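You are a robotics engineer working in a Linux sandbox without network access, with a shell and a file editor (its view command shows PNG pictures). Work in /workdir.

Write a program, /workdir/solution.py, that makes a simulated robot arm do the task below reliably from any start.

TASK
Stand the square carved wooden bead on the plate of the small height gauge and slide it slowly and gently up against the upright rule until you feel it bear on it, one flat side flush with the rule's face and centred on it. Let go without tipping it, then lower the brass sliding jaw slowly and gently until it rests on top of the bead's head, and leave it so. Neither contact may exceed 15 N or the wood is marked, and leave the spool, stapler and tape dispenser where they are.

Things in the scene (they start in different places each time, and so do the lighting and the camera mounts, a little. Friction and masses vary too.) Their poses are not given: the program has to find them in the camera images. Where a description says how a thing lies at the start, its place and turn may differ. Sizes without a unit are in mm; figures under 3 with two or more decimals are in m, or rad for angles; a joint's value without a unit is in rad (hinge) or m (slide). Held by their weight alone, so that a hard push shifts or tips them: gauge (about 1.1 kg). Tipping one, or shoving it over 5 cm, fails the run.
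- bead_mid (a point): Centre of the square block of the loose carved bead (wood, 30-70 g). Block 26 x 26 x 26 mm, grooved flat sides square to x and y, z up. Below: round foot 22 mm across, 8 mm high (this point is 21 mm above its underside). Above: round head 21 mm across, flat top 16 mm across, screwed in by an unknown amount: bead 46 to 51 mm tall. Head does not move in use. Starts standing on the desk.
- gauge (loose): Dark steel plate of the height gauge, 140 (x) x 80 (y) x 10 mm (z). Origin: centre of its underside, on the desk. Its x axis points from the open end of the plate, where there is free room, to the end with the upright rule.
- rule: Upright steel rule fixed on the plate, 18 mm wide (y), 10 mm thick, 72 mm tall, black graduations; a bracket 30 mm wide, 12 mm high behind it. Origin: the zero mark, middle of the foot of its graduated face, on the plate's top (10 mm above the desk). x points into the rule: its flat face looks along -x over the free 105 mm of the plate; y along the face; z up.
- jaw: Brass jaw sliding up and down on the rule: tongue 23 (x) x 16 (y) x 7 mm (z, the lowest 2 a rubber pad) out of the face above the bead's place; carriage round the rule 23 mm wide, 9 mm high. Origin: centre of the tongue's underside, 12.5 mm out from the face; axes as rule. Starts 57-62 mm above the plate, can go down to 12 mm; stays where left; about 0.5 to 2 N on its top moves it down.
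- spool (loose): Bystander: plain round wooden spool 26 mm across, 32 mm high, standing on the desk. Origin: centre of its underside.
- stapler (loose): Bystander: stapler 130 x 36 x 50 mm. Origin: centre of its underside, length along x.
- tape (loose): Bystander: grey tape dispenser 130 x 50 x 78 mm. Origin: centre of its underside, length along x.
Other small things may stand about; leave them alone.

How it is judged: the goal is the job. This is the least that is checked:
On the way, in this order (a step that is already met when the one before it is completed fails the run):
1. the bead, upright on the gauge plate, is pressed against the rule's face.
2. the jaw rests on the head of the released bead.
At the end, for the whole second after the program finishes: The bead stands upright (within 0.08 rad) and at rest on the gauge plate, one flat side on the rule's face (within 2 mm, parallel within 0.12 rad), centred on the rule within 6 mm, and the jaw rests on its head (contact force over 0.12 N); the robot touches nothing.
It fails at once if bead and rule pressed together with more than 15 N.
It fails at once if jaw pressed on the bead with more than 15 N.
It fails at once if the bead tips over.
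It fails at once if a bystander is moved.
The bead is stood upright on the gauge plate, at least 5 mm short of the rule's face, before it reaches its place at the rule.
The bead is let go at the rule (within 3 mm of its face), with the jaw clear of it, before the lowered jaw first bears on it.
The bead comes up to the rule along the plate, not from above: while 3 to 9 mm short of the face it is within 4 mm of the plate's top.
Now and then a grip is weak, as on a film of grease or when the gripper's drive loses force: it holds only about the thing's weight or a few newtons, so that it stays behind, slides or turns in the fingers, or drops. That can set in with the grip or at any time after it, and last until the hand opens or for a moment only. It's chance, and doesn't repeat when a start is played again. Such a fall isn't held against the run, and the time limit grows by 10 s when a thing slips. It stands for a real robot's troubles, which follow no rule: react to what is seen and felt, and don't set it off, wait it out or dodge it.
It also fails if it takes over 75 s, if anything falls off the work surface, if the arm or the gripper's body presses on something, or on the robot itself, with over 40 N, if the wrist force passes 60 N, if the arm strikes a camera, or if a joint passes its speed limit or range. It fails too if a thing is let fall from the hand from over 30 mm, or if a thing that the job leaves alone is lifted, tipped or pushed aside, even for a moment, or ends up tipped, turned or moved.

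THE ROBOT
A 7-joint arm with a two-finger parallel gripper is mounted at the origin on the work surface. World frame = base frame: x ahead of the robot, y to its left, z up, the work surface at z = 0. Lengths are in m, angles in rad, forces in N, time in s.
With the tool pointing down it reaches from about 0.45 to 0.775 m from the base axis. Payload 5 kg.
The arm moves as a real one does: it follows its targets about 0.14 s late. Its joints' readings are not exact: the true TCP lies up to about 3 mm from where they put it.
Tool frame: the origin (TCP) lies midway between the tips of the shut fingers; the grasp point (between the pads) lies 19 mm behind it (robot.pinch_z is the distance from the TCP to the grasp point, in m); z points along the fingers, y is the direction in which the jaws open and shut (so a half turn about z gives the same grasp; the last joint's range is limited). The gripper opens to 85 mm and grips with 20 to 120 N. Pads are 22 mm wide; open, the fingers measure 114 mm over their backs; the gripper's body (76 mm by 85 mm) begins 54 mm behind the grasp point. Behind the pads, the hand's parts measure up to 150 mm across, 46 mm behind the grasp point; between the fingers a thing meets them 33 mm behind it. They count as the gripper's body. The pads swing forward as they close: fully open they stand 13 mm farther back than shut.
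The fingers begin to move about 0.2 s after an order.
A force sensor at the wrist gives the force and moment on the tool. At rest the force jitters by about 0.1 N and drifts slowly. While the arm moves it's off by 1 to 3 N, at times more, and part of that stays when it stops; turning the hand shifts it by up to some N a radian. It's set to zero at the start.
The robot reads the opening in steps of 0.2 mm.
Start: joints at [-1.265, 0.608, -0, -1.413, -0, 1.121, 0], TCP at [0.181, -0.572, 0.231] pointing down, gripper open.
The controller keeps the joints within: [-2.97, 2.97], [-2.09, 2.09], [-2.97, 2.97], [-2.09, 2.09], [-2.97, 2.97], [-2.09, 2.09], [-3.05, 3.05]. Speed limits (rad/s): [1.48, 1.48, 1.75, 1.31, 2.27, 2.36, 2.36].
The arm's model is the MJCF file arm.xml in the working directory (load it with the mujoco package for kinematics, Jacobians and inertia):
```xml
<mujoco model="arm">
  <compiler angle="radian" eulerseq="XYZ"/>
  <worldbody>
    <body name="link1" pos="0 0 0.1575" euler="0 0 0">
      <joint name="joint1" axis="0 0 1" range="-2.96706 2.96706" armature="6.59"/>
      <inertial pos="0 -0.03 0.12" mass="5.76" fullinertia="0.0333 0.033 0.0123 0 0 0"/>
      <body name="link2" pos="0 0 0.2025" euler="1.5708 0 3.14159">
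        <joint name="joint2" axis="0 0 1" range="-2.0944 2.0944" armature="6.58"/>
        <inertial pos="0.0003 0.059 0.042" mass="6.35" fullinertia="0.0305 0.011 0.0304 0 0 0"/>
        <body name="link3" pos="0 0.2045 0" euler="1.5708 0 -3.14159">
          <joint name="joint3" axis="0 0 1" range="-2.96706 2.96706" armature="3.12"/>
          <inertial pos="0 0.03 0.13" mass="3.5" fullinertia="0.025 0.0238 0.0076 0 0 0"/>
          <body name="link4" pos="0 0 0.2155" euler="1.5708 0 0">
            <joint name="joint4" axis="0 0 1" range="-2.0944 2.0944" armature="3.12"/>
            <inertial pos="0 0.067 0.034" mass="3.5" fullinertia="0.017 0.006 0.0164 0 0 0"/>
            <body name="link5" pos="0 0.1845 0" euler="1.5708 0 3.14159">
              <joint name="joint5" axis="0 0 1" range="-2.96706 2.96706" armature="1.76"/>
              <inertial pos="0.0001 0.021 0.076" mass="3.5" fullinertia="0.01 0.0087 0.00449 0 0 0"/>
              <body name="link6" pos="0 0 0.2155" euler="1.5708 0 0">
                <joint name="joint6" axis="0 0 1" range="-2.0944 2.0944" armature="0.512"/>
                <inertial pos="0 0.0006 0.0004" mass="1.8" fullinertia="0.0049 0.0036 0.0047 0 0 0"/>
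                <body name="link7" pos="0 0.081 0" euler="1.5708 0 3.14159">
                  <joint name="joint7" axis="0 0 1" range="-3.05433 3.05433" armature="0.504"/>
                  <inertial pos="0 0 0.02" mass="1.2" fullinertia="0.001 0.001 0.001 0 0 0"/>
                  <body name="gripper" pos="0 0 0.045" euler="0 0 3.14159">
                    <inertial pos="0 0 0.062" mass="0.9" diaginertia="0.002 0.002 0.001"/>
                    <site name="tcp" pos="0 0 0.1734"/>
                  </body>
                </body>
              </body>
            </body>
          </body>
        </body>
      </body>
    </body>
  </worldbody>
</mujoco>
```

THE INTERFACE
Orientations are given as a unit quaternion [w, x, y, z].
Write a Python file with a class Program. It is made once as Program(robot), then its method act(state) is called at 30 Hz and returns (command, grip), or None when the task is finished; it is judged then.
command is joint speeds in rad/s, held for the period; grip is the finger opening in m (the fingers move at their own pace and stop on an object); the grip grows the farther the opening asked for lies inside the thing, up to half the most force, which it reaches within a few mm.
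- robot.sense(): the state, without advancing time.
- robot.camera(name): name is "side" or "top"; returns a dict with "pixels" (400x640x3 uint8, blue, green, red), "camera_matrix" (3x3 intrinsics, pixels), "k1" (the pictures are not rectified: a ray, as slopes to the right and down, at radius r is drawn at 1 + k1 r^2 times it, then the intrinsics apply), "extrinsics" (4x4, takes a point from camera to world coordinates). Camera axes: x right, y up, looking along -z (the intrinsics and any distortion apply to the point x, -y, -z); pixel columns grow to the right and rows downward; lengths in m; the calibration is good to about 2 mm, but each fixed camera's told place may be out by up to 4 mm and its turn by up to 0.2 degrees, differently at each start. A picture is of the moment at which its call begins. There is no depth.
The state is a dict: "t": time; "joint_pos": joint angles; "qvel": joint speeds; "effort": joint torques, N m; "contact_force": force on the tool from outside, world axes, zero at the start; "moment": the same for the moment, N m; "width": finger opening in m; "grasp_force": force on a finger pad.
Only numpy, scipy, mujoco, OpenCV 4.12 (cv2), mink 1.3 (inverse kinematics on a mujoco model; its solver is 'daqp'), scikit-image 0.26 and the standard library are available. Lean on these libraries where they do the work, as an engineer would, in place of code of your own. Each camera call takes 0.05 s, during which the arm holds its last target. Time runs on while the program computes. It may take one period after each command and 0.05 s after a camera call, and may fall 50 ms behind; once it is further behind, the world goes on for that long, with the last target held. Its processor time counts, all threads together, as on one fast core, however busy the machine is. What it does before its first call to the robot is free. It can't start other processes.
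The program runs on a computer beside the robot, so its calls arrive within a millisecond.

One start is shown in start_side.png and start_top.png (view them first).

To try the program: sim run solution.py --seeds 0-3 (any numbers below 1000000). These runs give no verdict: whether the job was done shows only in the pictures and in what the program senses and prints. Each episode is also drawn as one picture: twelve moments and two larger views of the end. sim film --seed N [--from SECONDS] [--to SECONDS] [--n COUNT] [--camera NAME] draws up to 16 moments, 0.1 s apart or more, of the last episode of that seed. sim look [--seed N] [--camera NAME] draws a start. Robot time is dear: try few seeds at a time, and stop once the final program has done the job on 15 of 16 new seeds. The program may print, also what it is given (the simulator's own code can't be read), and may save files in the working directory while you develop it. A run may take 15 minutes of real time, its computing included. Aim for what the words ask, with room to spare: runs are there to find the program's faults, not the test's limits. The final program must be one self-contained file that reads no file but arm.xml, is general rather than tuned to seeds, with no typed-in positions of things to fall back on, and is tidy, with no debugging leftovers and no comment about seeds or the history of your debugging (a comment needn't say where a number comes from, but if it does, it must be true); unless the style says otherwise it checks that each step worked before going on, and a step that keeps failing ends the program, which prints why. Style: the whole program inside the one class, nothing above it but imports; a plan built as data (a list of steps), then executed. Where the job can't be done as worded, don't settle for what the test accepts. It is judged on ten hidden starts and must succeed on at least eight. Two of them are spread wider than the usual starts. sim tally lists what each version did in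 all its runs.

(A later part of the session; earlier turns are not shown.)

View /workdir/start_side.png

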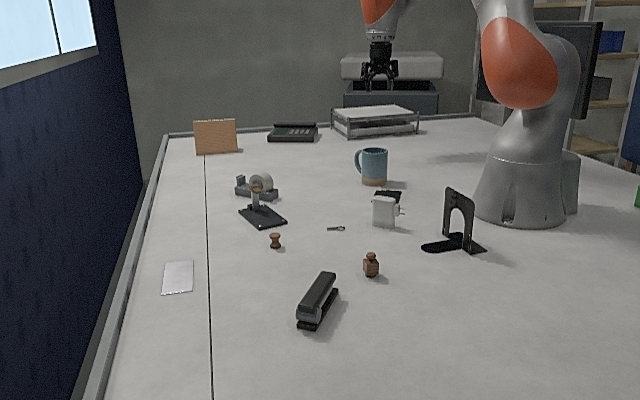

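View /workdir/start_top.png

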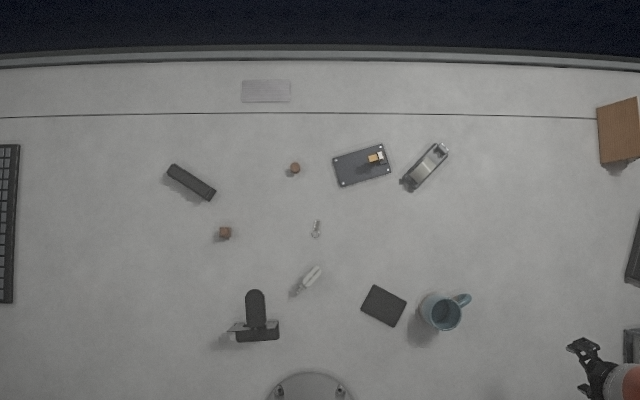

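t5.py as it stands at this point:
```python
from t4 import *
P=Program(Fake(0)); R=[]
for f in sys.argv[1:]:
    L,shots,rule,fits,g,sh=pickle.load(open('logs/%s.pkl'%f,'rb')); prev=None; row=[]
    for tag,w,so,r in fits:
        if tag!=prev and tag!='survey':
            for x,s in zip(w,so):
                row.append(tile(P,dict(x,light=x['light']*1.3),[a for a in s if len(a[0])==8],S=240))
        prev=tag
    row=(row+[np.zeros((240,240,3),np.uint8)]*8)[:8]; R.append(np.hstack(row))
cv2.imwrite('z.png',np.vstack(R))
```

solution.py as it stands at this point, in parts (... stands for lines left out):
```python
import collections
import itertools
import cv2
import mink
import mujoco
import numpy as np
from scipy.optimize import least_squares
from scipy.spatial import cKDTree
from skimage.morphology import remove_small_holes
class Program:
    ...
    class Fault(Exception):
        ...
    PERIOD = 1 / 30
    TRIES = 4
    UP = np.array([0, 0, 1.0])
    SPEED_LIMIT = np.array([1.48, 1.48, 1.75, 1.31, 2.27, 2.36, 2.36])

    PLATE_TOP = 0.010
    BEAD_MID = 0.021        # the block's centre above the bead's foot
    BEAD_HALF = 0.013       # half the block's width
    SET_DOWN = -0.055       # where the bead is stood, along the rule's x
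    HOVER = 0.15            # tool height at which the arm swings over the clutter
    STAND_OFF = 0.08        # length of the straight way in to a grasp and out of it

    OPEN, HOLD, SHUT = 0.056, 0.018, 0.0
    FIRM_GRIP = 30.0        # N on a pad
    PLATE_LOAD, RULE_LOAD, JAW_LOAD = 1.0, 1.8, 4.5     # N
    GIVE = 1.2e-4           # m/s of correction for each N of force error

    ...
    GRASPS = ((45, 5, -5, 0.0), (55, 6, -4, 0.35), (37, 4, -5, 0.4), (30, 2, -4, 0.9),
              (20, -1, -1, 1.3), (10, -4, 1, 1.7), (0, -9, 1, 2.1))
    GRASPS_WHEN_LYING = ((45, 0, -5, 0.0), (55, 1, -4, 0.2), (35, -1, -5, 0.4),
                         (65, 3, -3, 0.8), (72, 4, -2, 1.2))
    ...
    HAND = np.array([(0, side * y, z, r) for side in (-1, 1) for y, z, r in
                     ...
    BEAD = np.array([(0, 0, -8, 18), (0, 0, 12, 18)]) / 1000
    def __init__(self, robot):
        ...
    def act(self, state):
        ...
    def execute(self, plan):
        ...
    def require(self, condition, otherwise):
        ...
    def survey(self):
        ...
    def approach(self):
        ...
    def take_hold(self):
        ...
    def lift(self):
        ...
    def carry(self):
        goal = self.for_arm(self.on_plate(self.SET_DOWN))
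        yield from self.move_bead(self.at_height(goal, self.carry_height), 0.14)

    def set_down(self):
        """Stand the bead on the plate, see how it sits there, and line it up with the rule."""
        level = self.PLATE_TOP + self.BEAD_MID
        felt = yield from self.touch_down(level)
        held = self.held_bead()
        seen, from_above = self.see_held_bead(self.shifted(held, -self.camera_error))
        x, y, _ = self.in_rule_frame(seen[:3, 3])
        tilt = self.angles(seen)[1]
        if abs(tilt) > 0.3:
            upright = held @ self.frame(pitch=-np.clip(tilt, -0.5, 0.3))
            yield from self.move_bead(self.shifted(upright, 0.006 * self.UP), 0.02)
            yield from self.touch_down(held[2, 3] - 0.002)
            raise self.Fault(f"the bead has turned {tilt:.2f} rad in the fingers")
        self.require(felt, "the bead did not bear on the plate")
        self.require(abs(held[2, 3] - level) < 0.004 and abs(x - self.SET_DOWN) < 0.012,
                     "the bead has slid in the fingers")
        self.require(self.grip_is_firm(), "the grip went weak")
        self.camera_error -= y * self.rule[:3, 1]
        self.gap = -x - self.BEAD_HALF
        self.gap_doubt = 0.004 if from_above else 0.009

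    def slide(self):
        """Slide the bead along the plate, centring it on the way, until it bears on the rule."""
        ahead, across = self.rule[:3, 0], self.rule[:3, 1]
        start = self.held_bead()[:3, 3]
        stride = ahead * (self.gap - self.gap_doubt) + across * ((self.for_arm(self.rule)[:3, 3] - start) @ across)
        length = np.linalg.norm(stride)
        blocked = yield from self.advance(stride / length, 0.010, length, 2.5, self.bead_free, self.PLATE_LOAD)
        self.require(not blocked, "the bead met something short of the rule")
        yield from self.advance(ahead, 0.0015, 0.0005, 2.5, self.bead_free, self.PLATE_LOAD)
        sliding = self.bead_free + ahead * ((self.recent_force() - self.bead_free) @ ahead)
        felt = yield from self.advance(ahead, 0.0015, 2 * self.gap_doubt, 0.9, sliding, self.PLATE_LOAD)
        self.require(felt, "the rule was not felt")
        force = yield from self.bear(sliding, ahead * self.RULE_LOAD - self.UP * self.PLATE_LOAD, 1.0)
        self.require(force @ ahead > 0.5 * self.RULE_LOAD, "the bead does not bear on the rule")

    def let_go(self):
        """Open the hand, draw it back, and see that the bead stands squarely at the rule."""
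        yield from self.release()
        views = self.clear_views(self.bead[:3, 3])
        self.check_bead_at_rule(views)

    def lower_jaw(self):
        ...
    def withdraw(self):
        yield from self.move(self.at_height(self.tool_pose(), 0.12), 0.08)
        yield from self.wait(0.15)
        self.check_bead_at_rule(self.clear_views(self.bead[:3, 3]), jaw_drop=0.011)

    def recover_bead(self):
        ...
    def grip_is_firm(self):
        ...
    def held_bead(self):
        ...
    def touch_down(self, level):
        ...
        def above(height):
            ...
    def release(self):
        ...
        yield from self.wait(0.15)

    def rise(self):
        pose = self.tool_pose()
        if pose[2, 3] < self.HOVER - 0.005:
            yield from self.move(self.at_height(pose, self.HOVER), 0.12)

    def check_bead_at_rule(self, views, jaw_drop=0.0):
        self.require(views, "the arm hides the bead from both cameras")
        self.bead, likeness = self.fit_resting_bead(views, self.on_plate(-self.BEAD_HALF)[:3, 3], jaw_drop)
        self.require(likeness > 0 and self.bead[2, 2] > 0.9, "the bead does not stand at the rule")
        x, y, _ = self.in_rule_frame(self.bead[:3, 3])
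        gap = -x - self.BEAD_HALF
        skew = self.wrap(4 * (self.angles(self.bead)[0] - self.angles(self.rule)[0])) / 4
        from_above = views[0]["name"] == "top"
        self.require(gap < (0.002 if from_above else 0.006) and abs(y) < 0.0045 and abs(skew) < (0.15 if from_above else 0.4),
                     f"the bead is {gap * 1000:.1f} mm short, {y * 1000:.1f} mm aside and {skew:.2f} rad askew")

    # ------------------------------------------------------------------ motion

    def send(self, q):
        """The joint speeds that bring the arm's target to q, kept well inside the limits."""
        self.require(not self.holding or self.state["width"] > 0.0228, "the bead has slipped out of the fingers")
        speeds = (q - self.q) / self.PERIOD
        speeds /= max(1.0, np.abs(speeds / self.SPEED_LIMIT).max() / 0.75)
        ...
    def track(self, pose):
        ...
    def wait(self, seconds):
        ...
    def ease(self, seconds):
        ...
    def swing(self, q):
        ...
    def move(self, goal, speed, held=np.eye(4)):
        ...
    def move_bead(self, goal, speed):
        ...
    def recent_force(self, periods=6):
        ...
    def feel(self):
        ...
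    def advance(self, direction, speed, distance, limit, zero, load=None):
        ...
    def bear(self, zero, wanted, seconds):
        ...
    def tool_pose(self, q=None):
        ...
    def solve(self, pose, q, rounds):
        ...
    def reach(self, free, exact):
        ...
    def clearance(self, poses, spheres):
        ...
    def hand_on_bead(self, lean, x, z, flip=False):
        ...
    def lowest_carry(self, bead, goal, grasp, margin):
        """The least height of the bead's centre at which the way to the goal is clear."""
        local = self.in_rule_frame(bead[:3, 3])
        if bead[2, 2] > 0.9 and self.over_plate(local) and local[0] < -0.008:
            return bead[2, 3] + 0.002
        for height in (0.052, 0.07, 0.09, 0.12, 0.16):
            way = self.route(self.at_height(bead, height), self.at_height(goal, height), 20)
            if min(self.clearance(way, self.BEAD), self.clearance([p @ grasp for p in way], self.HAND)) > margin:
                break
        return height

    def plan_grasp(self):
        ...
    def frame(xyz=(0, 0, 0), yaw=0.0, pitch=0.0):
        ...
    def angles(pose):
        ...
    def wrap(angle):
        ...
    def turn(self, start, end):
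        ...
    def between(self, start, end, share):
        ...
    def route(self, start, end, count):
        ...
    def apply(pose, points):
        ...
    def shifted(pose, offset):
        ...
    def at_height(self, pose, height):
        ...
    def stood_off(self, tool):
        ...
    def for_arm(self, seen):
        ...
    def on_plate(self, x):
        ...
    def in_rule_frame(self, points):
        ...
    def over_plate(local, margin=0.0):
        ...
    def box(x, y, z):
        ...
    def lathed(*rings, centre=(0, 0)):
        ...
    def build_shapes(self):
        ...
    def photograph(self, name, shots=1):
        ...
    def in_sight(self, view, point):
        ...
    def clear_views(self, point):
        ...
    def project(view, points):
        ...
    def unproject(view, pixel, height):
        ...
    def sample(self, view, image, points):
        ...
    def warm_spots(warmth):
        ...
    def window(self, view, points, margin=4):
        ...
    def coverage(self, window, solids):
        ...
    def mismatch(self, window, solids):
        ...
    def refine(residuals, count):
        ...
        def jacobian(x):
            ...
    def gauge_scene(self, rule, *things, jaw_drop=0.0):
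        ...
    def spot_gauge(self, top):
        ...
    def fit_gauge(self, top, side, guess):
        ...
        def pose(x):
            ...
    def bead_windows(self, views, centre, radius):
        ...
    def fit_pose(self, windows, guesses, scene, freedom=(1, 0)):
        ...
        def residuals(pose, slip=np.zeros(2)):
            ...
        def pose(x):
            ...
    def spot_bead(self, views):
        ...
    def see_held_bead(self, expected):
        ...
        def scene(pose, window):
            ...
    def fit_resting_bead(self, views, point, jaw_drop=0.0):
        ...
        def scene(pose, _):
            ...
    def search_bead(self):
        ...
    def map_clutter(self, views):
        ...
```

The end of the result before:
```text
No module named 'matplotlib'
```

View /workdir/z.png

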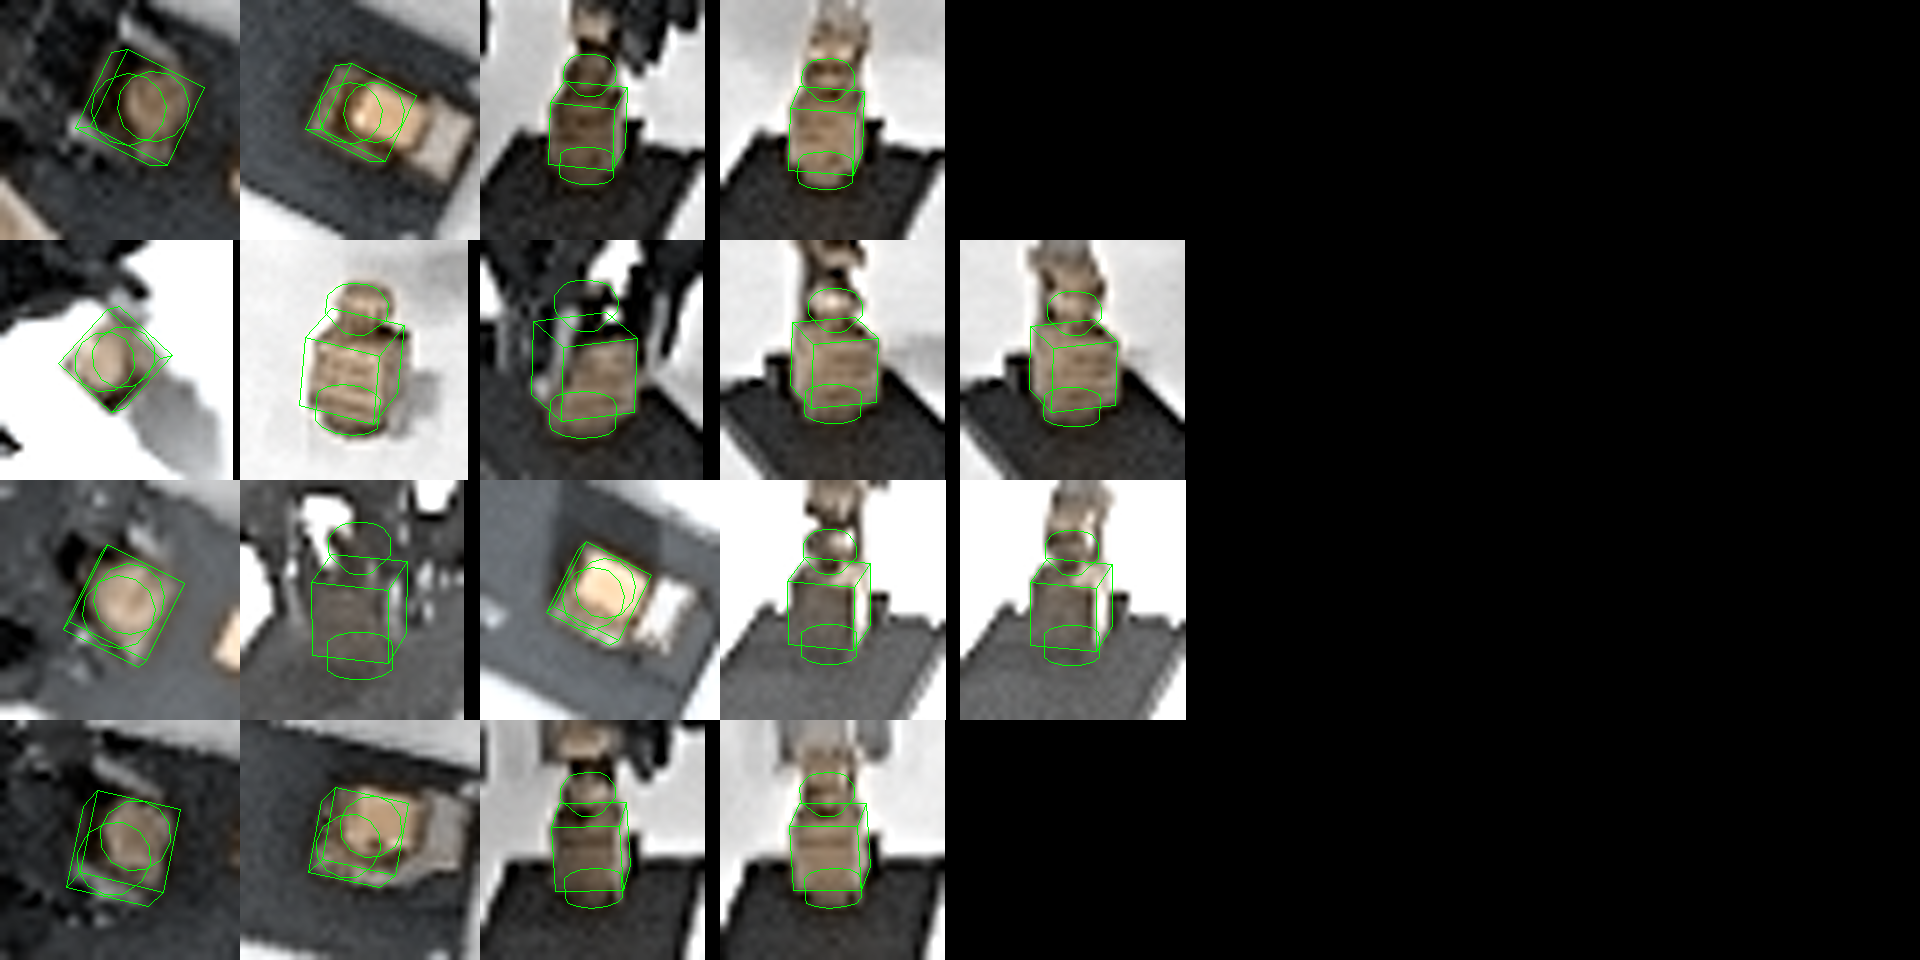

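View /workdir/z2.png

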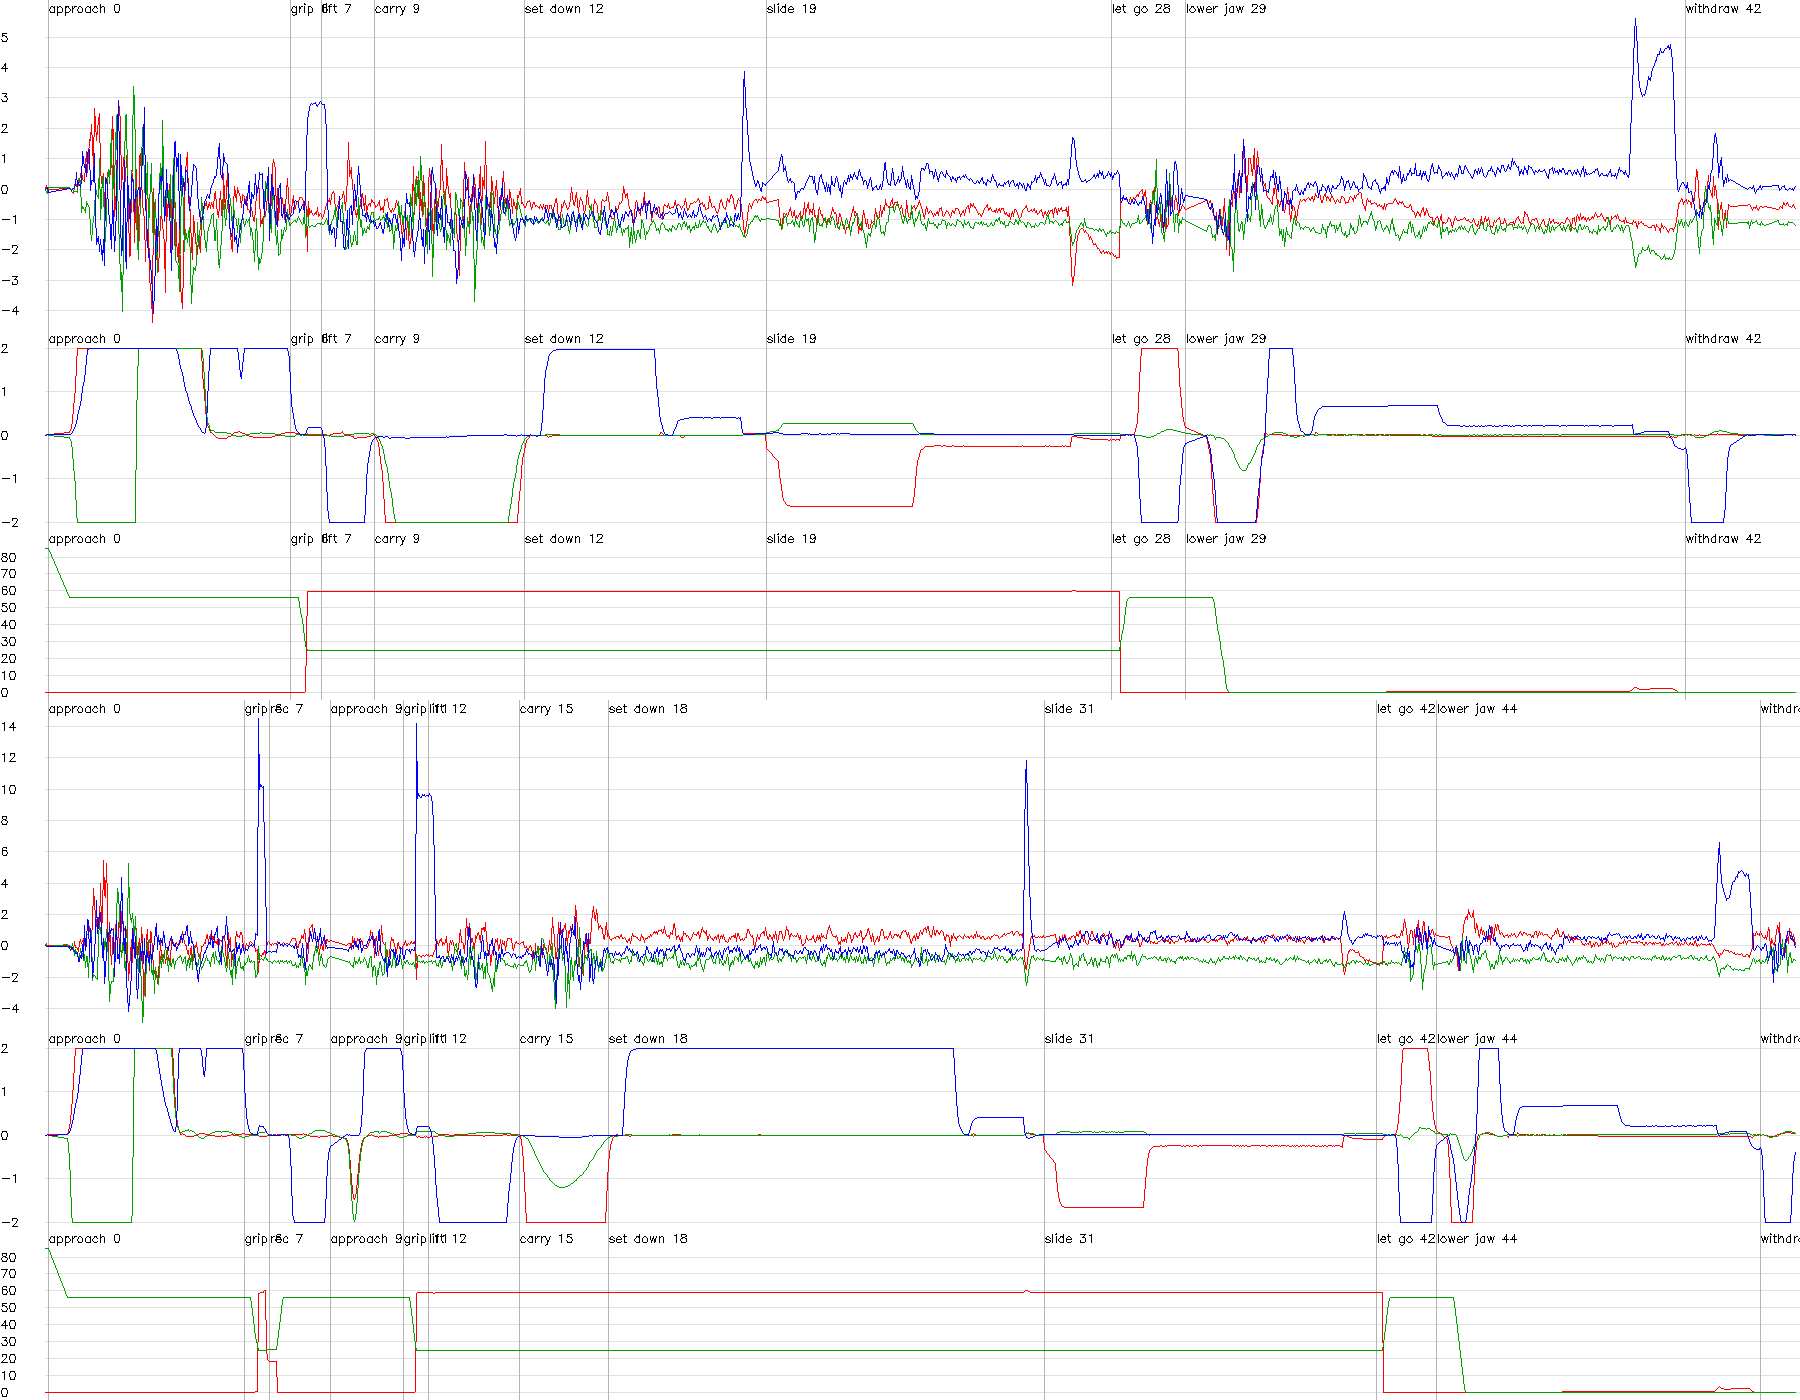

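```bash
cd /workdir; python3 - <<'E'
s=open('solution.py').read()
def R(a,b):
    global s
    assert a in s,a
    s=s.replace(a,b)
R('''        yield from self.move_bead(self.at_height(goal, self.carry_height), 0.14)
''','''        yield from self.move_bead(self.at_height(goal, self.carry_height), 0.14)
        if self.carry_height > self.CARRY_HEIGHTS[0]:
            yield from self.move_bead(self.at_height(goal, self.CARRY_HEIGHTS[0]), 0.08)
''')
R("for height in (0.052, 0.07, 0.09, 0.12, 0.16):","for height in self.CARRY_HEIGHTS:")
R("    STAND_OFF = 0.08 ","    CARRY_HEIGHTS = (0.052, 0.07, 0.09, 0.12, 0.16)\n    STAND_OFF = 0.08 ")
R("0.004 if from_above else 0.009","0.003 if from_above else 0.007")
R("2 * self.gap_doubt, 0.9","2 * self.gap_doubt + 0.004, 0.9")
R("stride / length, 0.010","stride / length, 0.012")
R('''        views = self.clear_views(self.bead[:3, 3])
        self.check_bead_at_rule(views)
''','''        gap, skew, from_above = self.see_bead_at_rule()
        self.require(not from_above or (gap < 0.002 and abs(skew) < 0.15),
                     f"the bead is {gap * 1000:.1f} mm short of the rule and {skew:.2f} rad askew")
''')
R("        self.check_bead_at_rule(self.clear_views(self.bead[:3, 3]), jaw_drop=0.011)","        self.see_bead_at_rule(jaw_drop=0.011)")
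a=s.index("    def check_bead_at_rule("); b=s.index("    # ------------------------------------------------------------------ motion")
s=s[:a]+'''    def see_bead_at_rule(self, jaw_drop=0.0):
        """Check that the bead stands centred at the rule.

        Returns its gap and skew, and whether it was seen from above: only then are they accurate.
        """
        place = self.on_plate(-self.BEAD_HALF)[:3, 3]
        views = self.clear_views(place)
        self.require(views, "the arm hides the bead from both cameras")
        self.bead, likeness = self.fit_resting_bead(views, place, jaw_drop)
        x, y, _ = self.in_rule_frame(self.bead[:3, 3])
        gap = -x - self.BEAD_HALF
        self.require(likeness > 0 and self.bead[2, 2] > 0.9 and gap < 0.01, "the bead does not stand at the rule")
        self.require(abs(y) < 0.0045, f"the bead is {y * 1000:.1f} mm off centre")
        return gap, self.wrap(4 * self.turn(self.rule, self.bead)[0]) / 4, views[0]["name"] == "top"

'''+s[b:]
open('solution.py','w').write(s)
E
cat > inj.py <<'E'

Base2=Program
class Program(Base2):
    n=0
    def act(s,st):
        r=Base2.act(s,st)
        if s.tag=='carry' or 0<s.n<200: s.n+=1
        if r and T0<=s.n<T0+DUR: return r[0],W
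        return r
E
(cat solution.py wrap.py inj.py; echo "T0,DUR,W=38,6,.034") > dev.py; time sim run dev.py --seeds 6-9
```

```text
seed 6: ran (52.02 s, 1.75 s of it while the program computed)
  peaks (forces smoothed over 0.04 s; joint_speed as a share of its limit): {'wrist_N': 4.95, 'joint_speed': 0.69}
  printed:
     plan t0.1 lean 45 h 0.052 [-327.4  -13.1   11. ] [1.13 0.  ] rule [ 0.528 -0.103] -1.71
    10.7 s, carry: the bead has slipped out of the fingers
     rest rec ['top', 'side'] [-132.4    0.5   11. ] [2.55 0.  ] 3042 [1585, 2193, 2175, 6169]
     plan t12.6 lean 45 h 0.052 [-132.4    0.5   11. ] [-0.59  0.  ] rule [ 0.528 -0.103] -1.71
     held [-55.    0.   20.9] [-0.  0.] seen [-53.8  -0.7  21. ] [-0.  0.] True [(398, 0.0), (391, 0.08)] w 0.024824
     slid 42.3 of 40.8
     rest let go ['top', 'side'] [-14.2   0.3  21. ] [3.05 0.  ] 353 [1214, 1300, 1374, 2089]
     jaw z 54.2
     rest withdraw ['side'] [-22.    0.4  21. ] [3.12 0.  ] 183 [485, 500, 492, 891]
    Done after 50.3 s.
    log 528_102
     peak slide 2.1 peak lower jaw 4.8
seed 7: ran (56.22 s, 1.78 s of it while the program computed)
  peaks (forces smoothed over 0.04 s; joint_speed as a share of its limit): {'wrist_N': 4.87, 'joint_speed': 0.69}
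  printed:
     plan t0.1 lean 45 h 0.052 [-423.8 -207.5   11. ] [0.14 0.  ] rule [ 0.555 -0.128] -1.87
    10.4 s, carry: the bead has slipped out of the fingers
     rest rec ['top', 'side'] [-295.2 -126.    11. ] [2.64 0.  ] 3821 [933, 1561, 1552, 6339]
     plan t15.8 lean 45 h 0.052 [-295.2 -126.    11. ] [-0.5  0. ] rule [ 0.555 -0.128] -1.87
     held [-55.    0.   20.7] [-0.  0.] seen [-55.1   1.5  21. ] [-0.  0.] True [(624, 0.0), (620, 0.12)] w 0.024824
     slid 42.6 of 42.1
     rest let go ['top', 'side'] [-15.    0.5  21. ] [-3.04  0.  ] 386 [1608, 1713, 1706, 2659]
     jaw z 54.4
     rest withdraw ['side'] [-14.8  -0.3  21. ] [-3.14  0.  ] 310 [554, 593, 595, 1152]
    Done after 54.4 s.
    log 554_128
     peak slide 1.6 peak lower jaw 4.9
seed 8: ran (20.57 s, 2.6 s of it while the program computed)
  peaks (forces smoothed over 0.04 s; joint_speed as a share of its limit): {'wrist_N': 4.5, 'joint_speed': 0.69}
  printed:
     plan t0.1 lean 45 h 0.052 [-368.6   86.8   11. ] [0.23 0.  ] rule [ 0.57  -0.183] -1.25
    10.4 s, carry: the bead has slipped out of the fingers
     rest rec ['top', 'side'] [-229.1   23.2    3. ] [-2.41  1.57] 4083 [2055, 742, 1074, 6433]
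    16.2 s, approach: no grasp of the bead is within the arm's reach
     rest rec ['top', 'side'] [-229.2   23.1    3. ] [-2.41  1.57] 4105 [2065, 744, 1066, 6465]
    16.2 s, approach: no grasp of the bead is within the arm's reach
     rest rec ['top', 'side'] [-229.2   23.2    3. ] [-2.42  1.57] 4115 [2081, 742, 1071, 6477]
    16.2 s, approach: no grasp of the bead is within the arm's reach
     rest rec ['top', 'side'] [-229.2   23.2    3. ] [-2.41  1.57] 4137 [2091, 740, 1070, 6502]
    16.2 s, approach: no grasp of the bead is within the arm's reach
    Giving up: 'approach' failed 4 times.
    log 569_182
seed 9: ran (55.33 s, 2.27 s of it while the program computed)
  peaks (forces smoothed over 0.04 s; joint_speed as a share of its limit): {'wrist_N': 6.29, 'joint_speed': 0.75}
  printed:
     plan t0.1 lean 37 h 0.070 [-440.1  235.7   11. ] [0.22 0.  ] rule [ 0.504 -0.229] -1.27
    10.6 s, carry: the bead has slipped out of the fingers
     rest rec ['top', 'side'] [-326.   167.9   11. ] [1.74 0.  ] 4049 [701, 1262, 1215, 6333]
     plan t15.6 lean 37 h 0.052 [-326.   167.9   11. ] [0.17 0.  ] rule [ 0.504 -0.229] -1.27
     held [-55.    0.   21.2] [-0.  0.] seen [-52.9   6.4  21. ] [-0.  0.] True [(911, 0.0), (892, 0.15)] w 0.024824
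     slid 41.9 of 39.9
     rest let go ['top', 'side'] [-12.9  -1.2  21. ] [1.57 0.  ] 555 [958, 1057, 1048, 2017]
     jaw z 57.5
     rest withdraw ['side'] [-15.6   0.3  21. ] [1.5 0. ] 1026 [426, 560, 554, 1936]
    Done after 53.6 s.
    log 504_228
     peak slide 2.7 peak lower jaw 4.5
seed 6 drawn, picture: /workdir/pics/film_26_6.png
seed 7 drawn, picture: /workdir/pics/film_26_7.png
seed 8 drawn, picture: /workdir/pics/film_26_8.png
seed 9 drawn, picture: /workdir/pics/film_26_9.png
4 run

real	1m51.320s
user	0m0.046s
sys	0m0.024s
```

View /workdir/pics/film_26_8.png

```bash
cd /workdir; python3 t5.py 528_102 554_128 569_182 504_228
```

View /workdir/z.png

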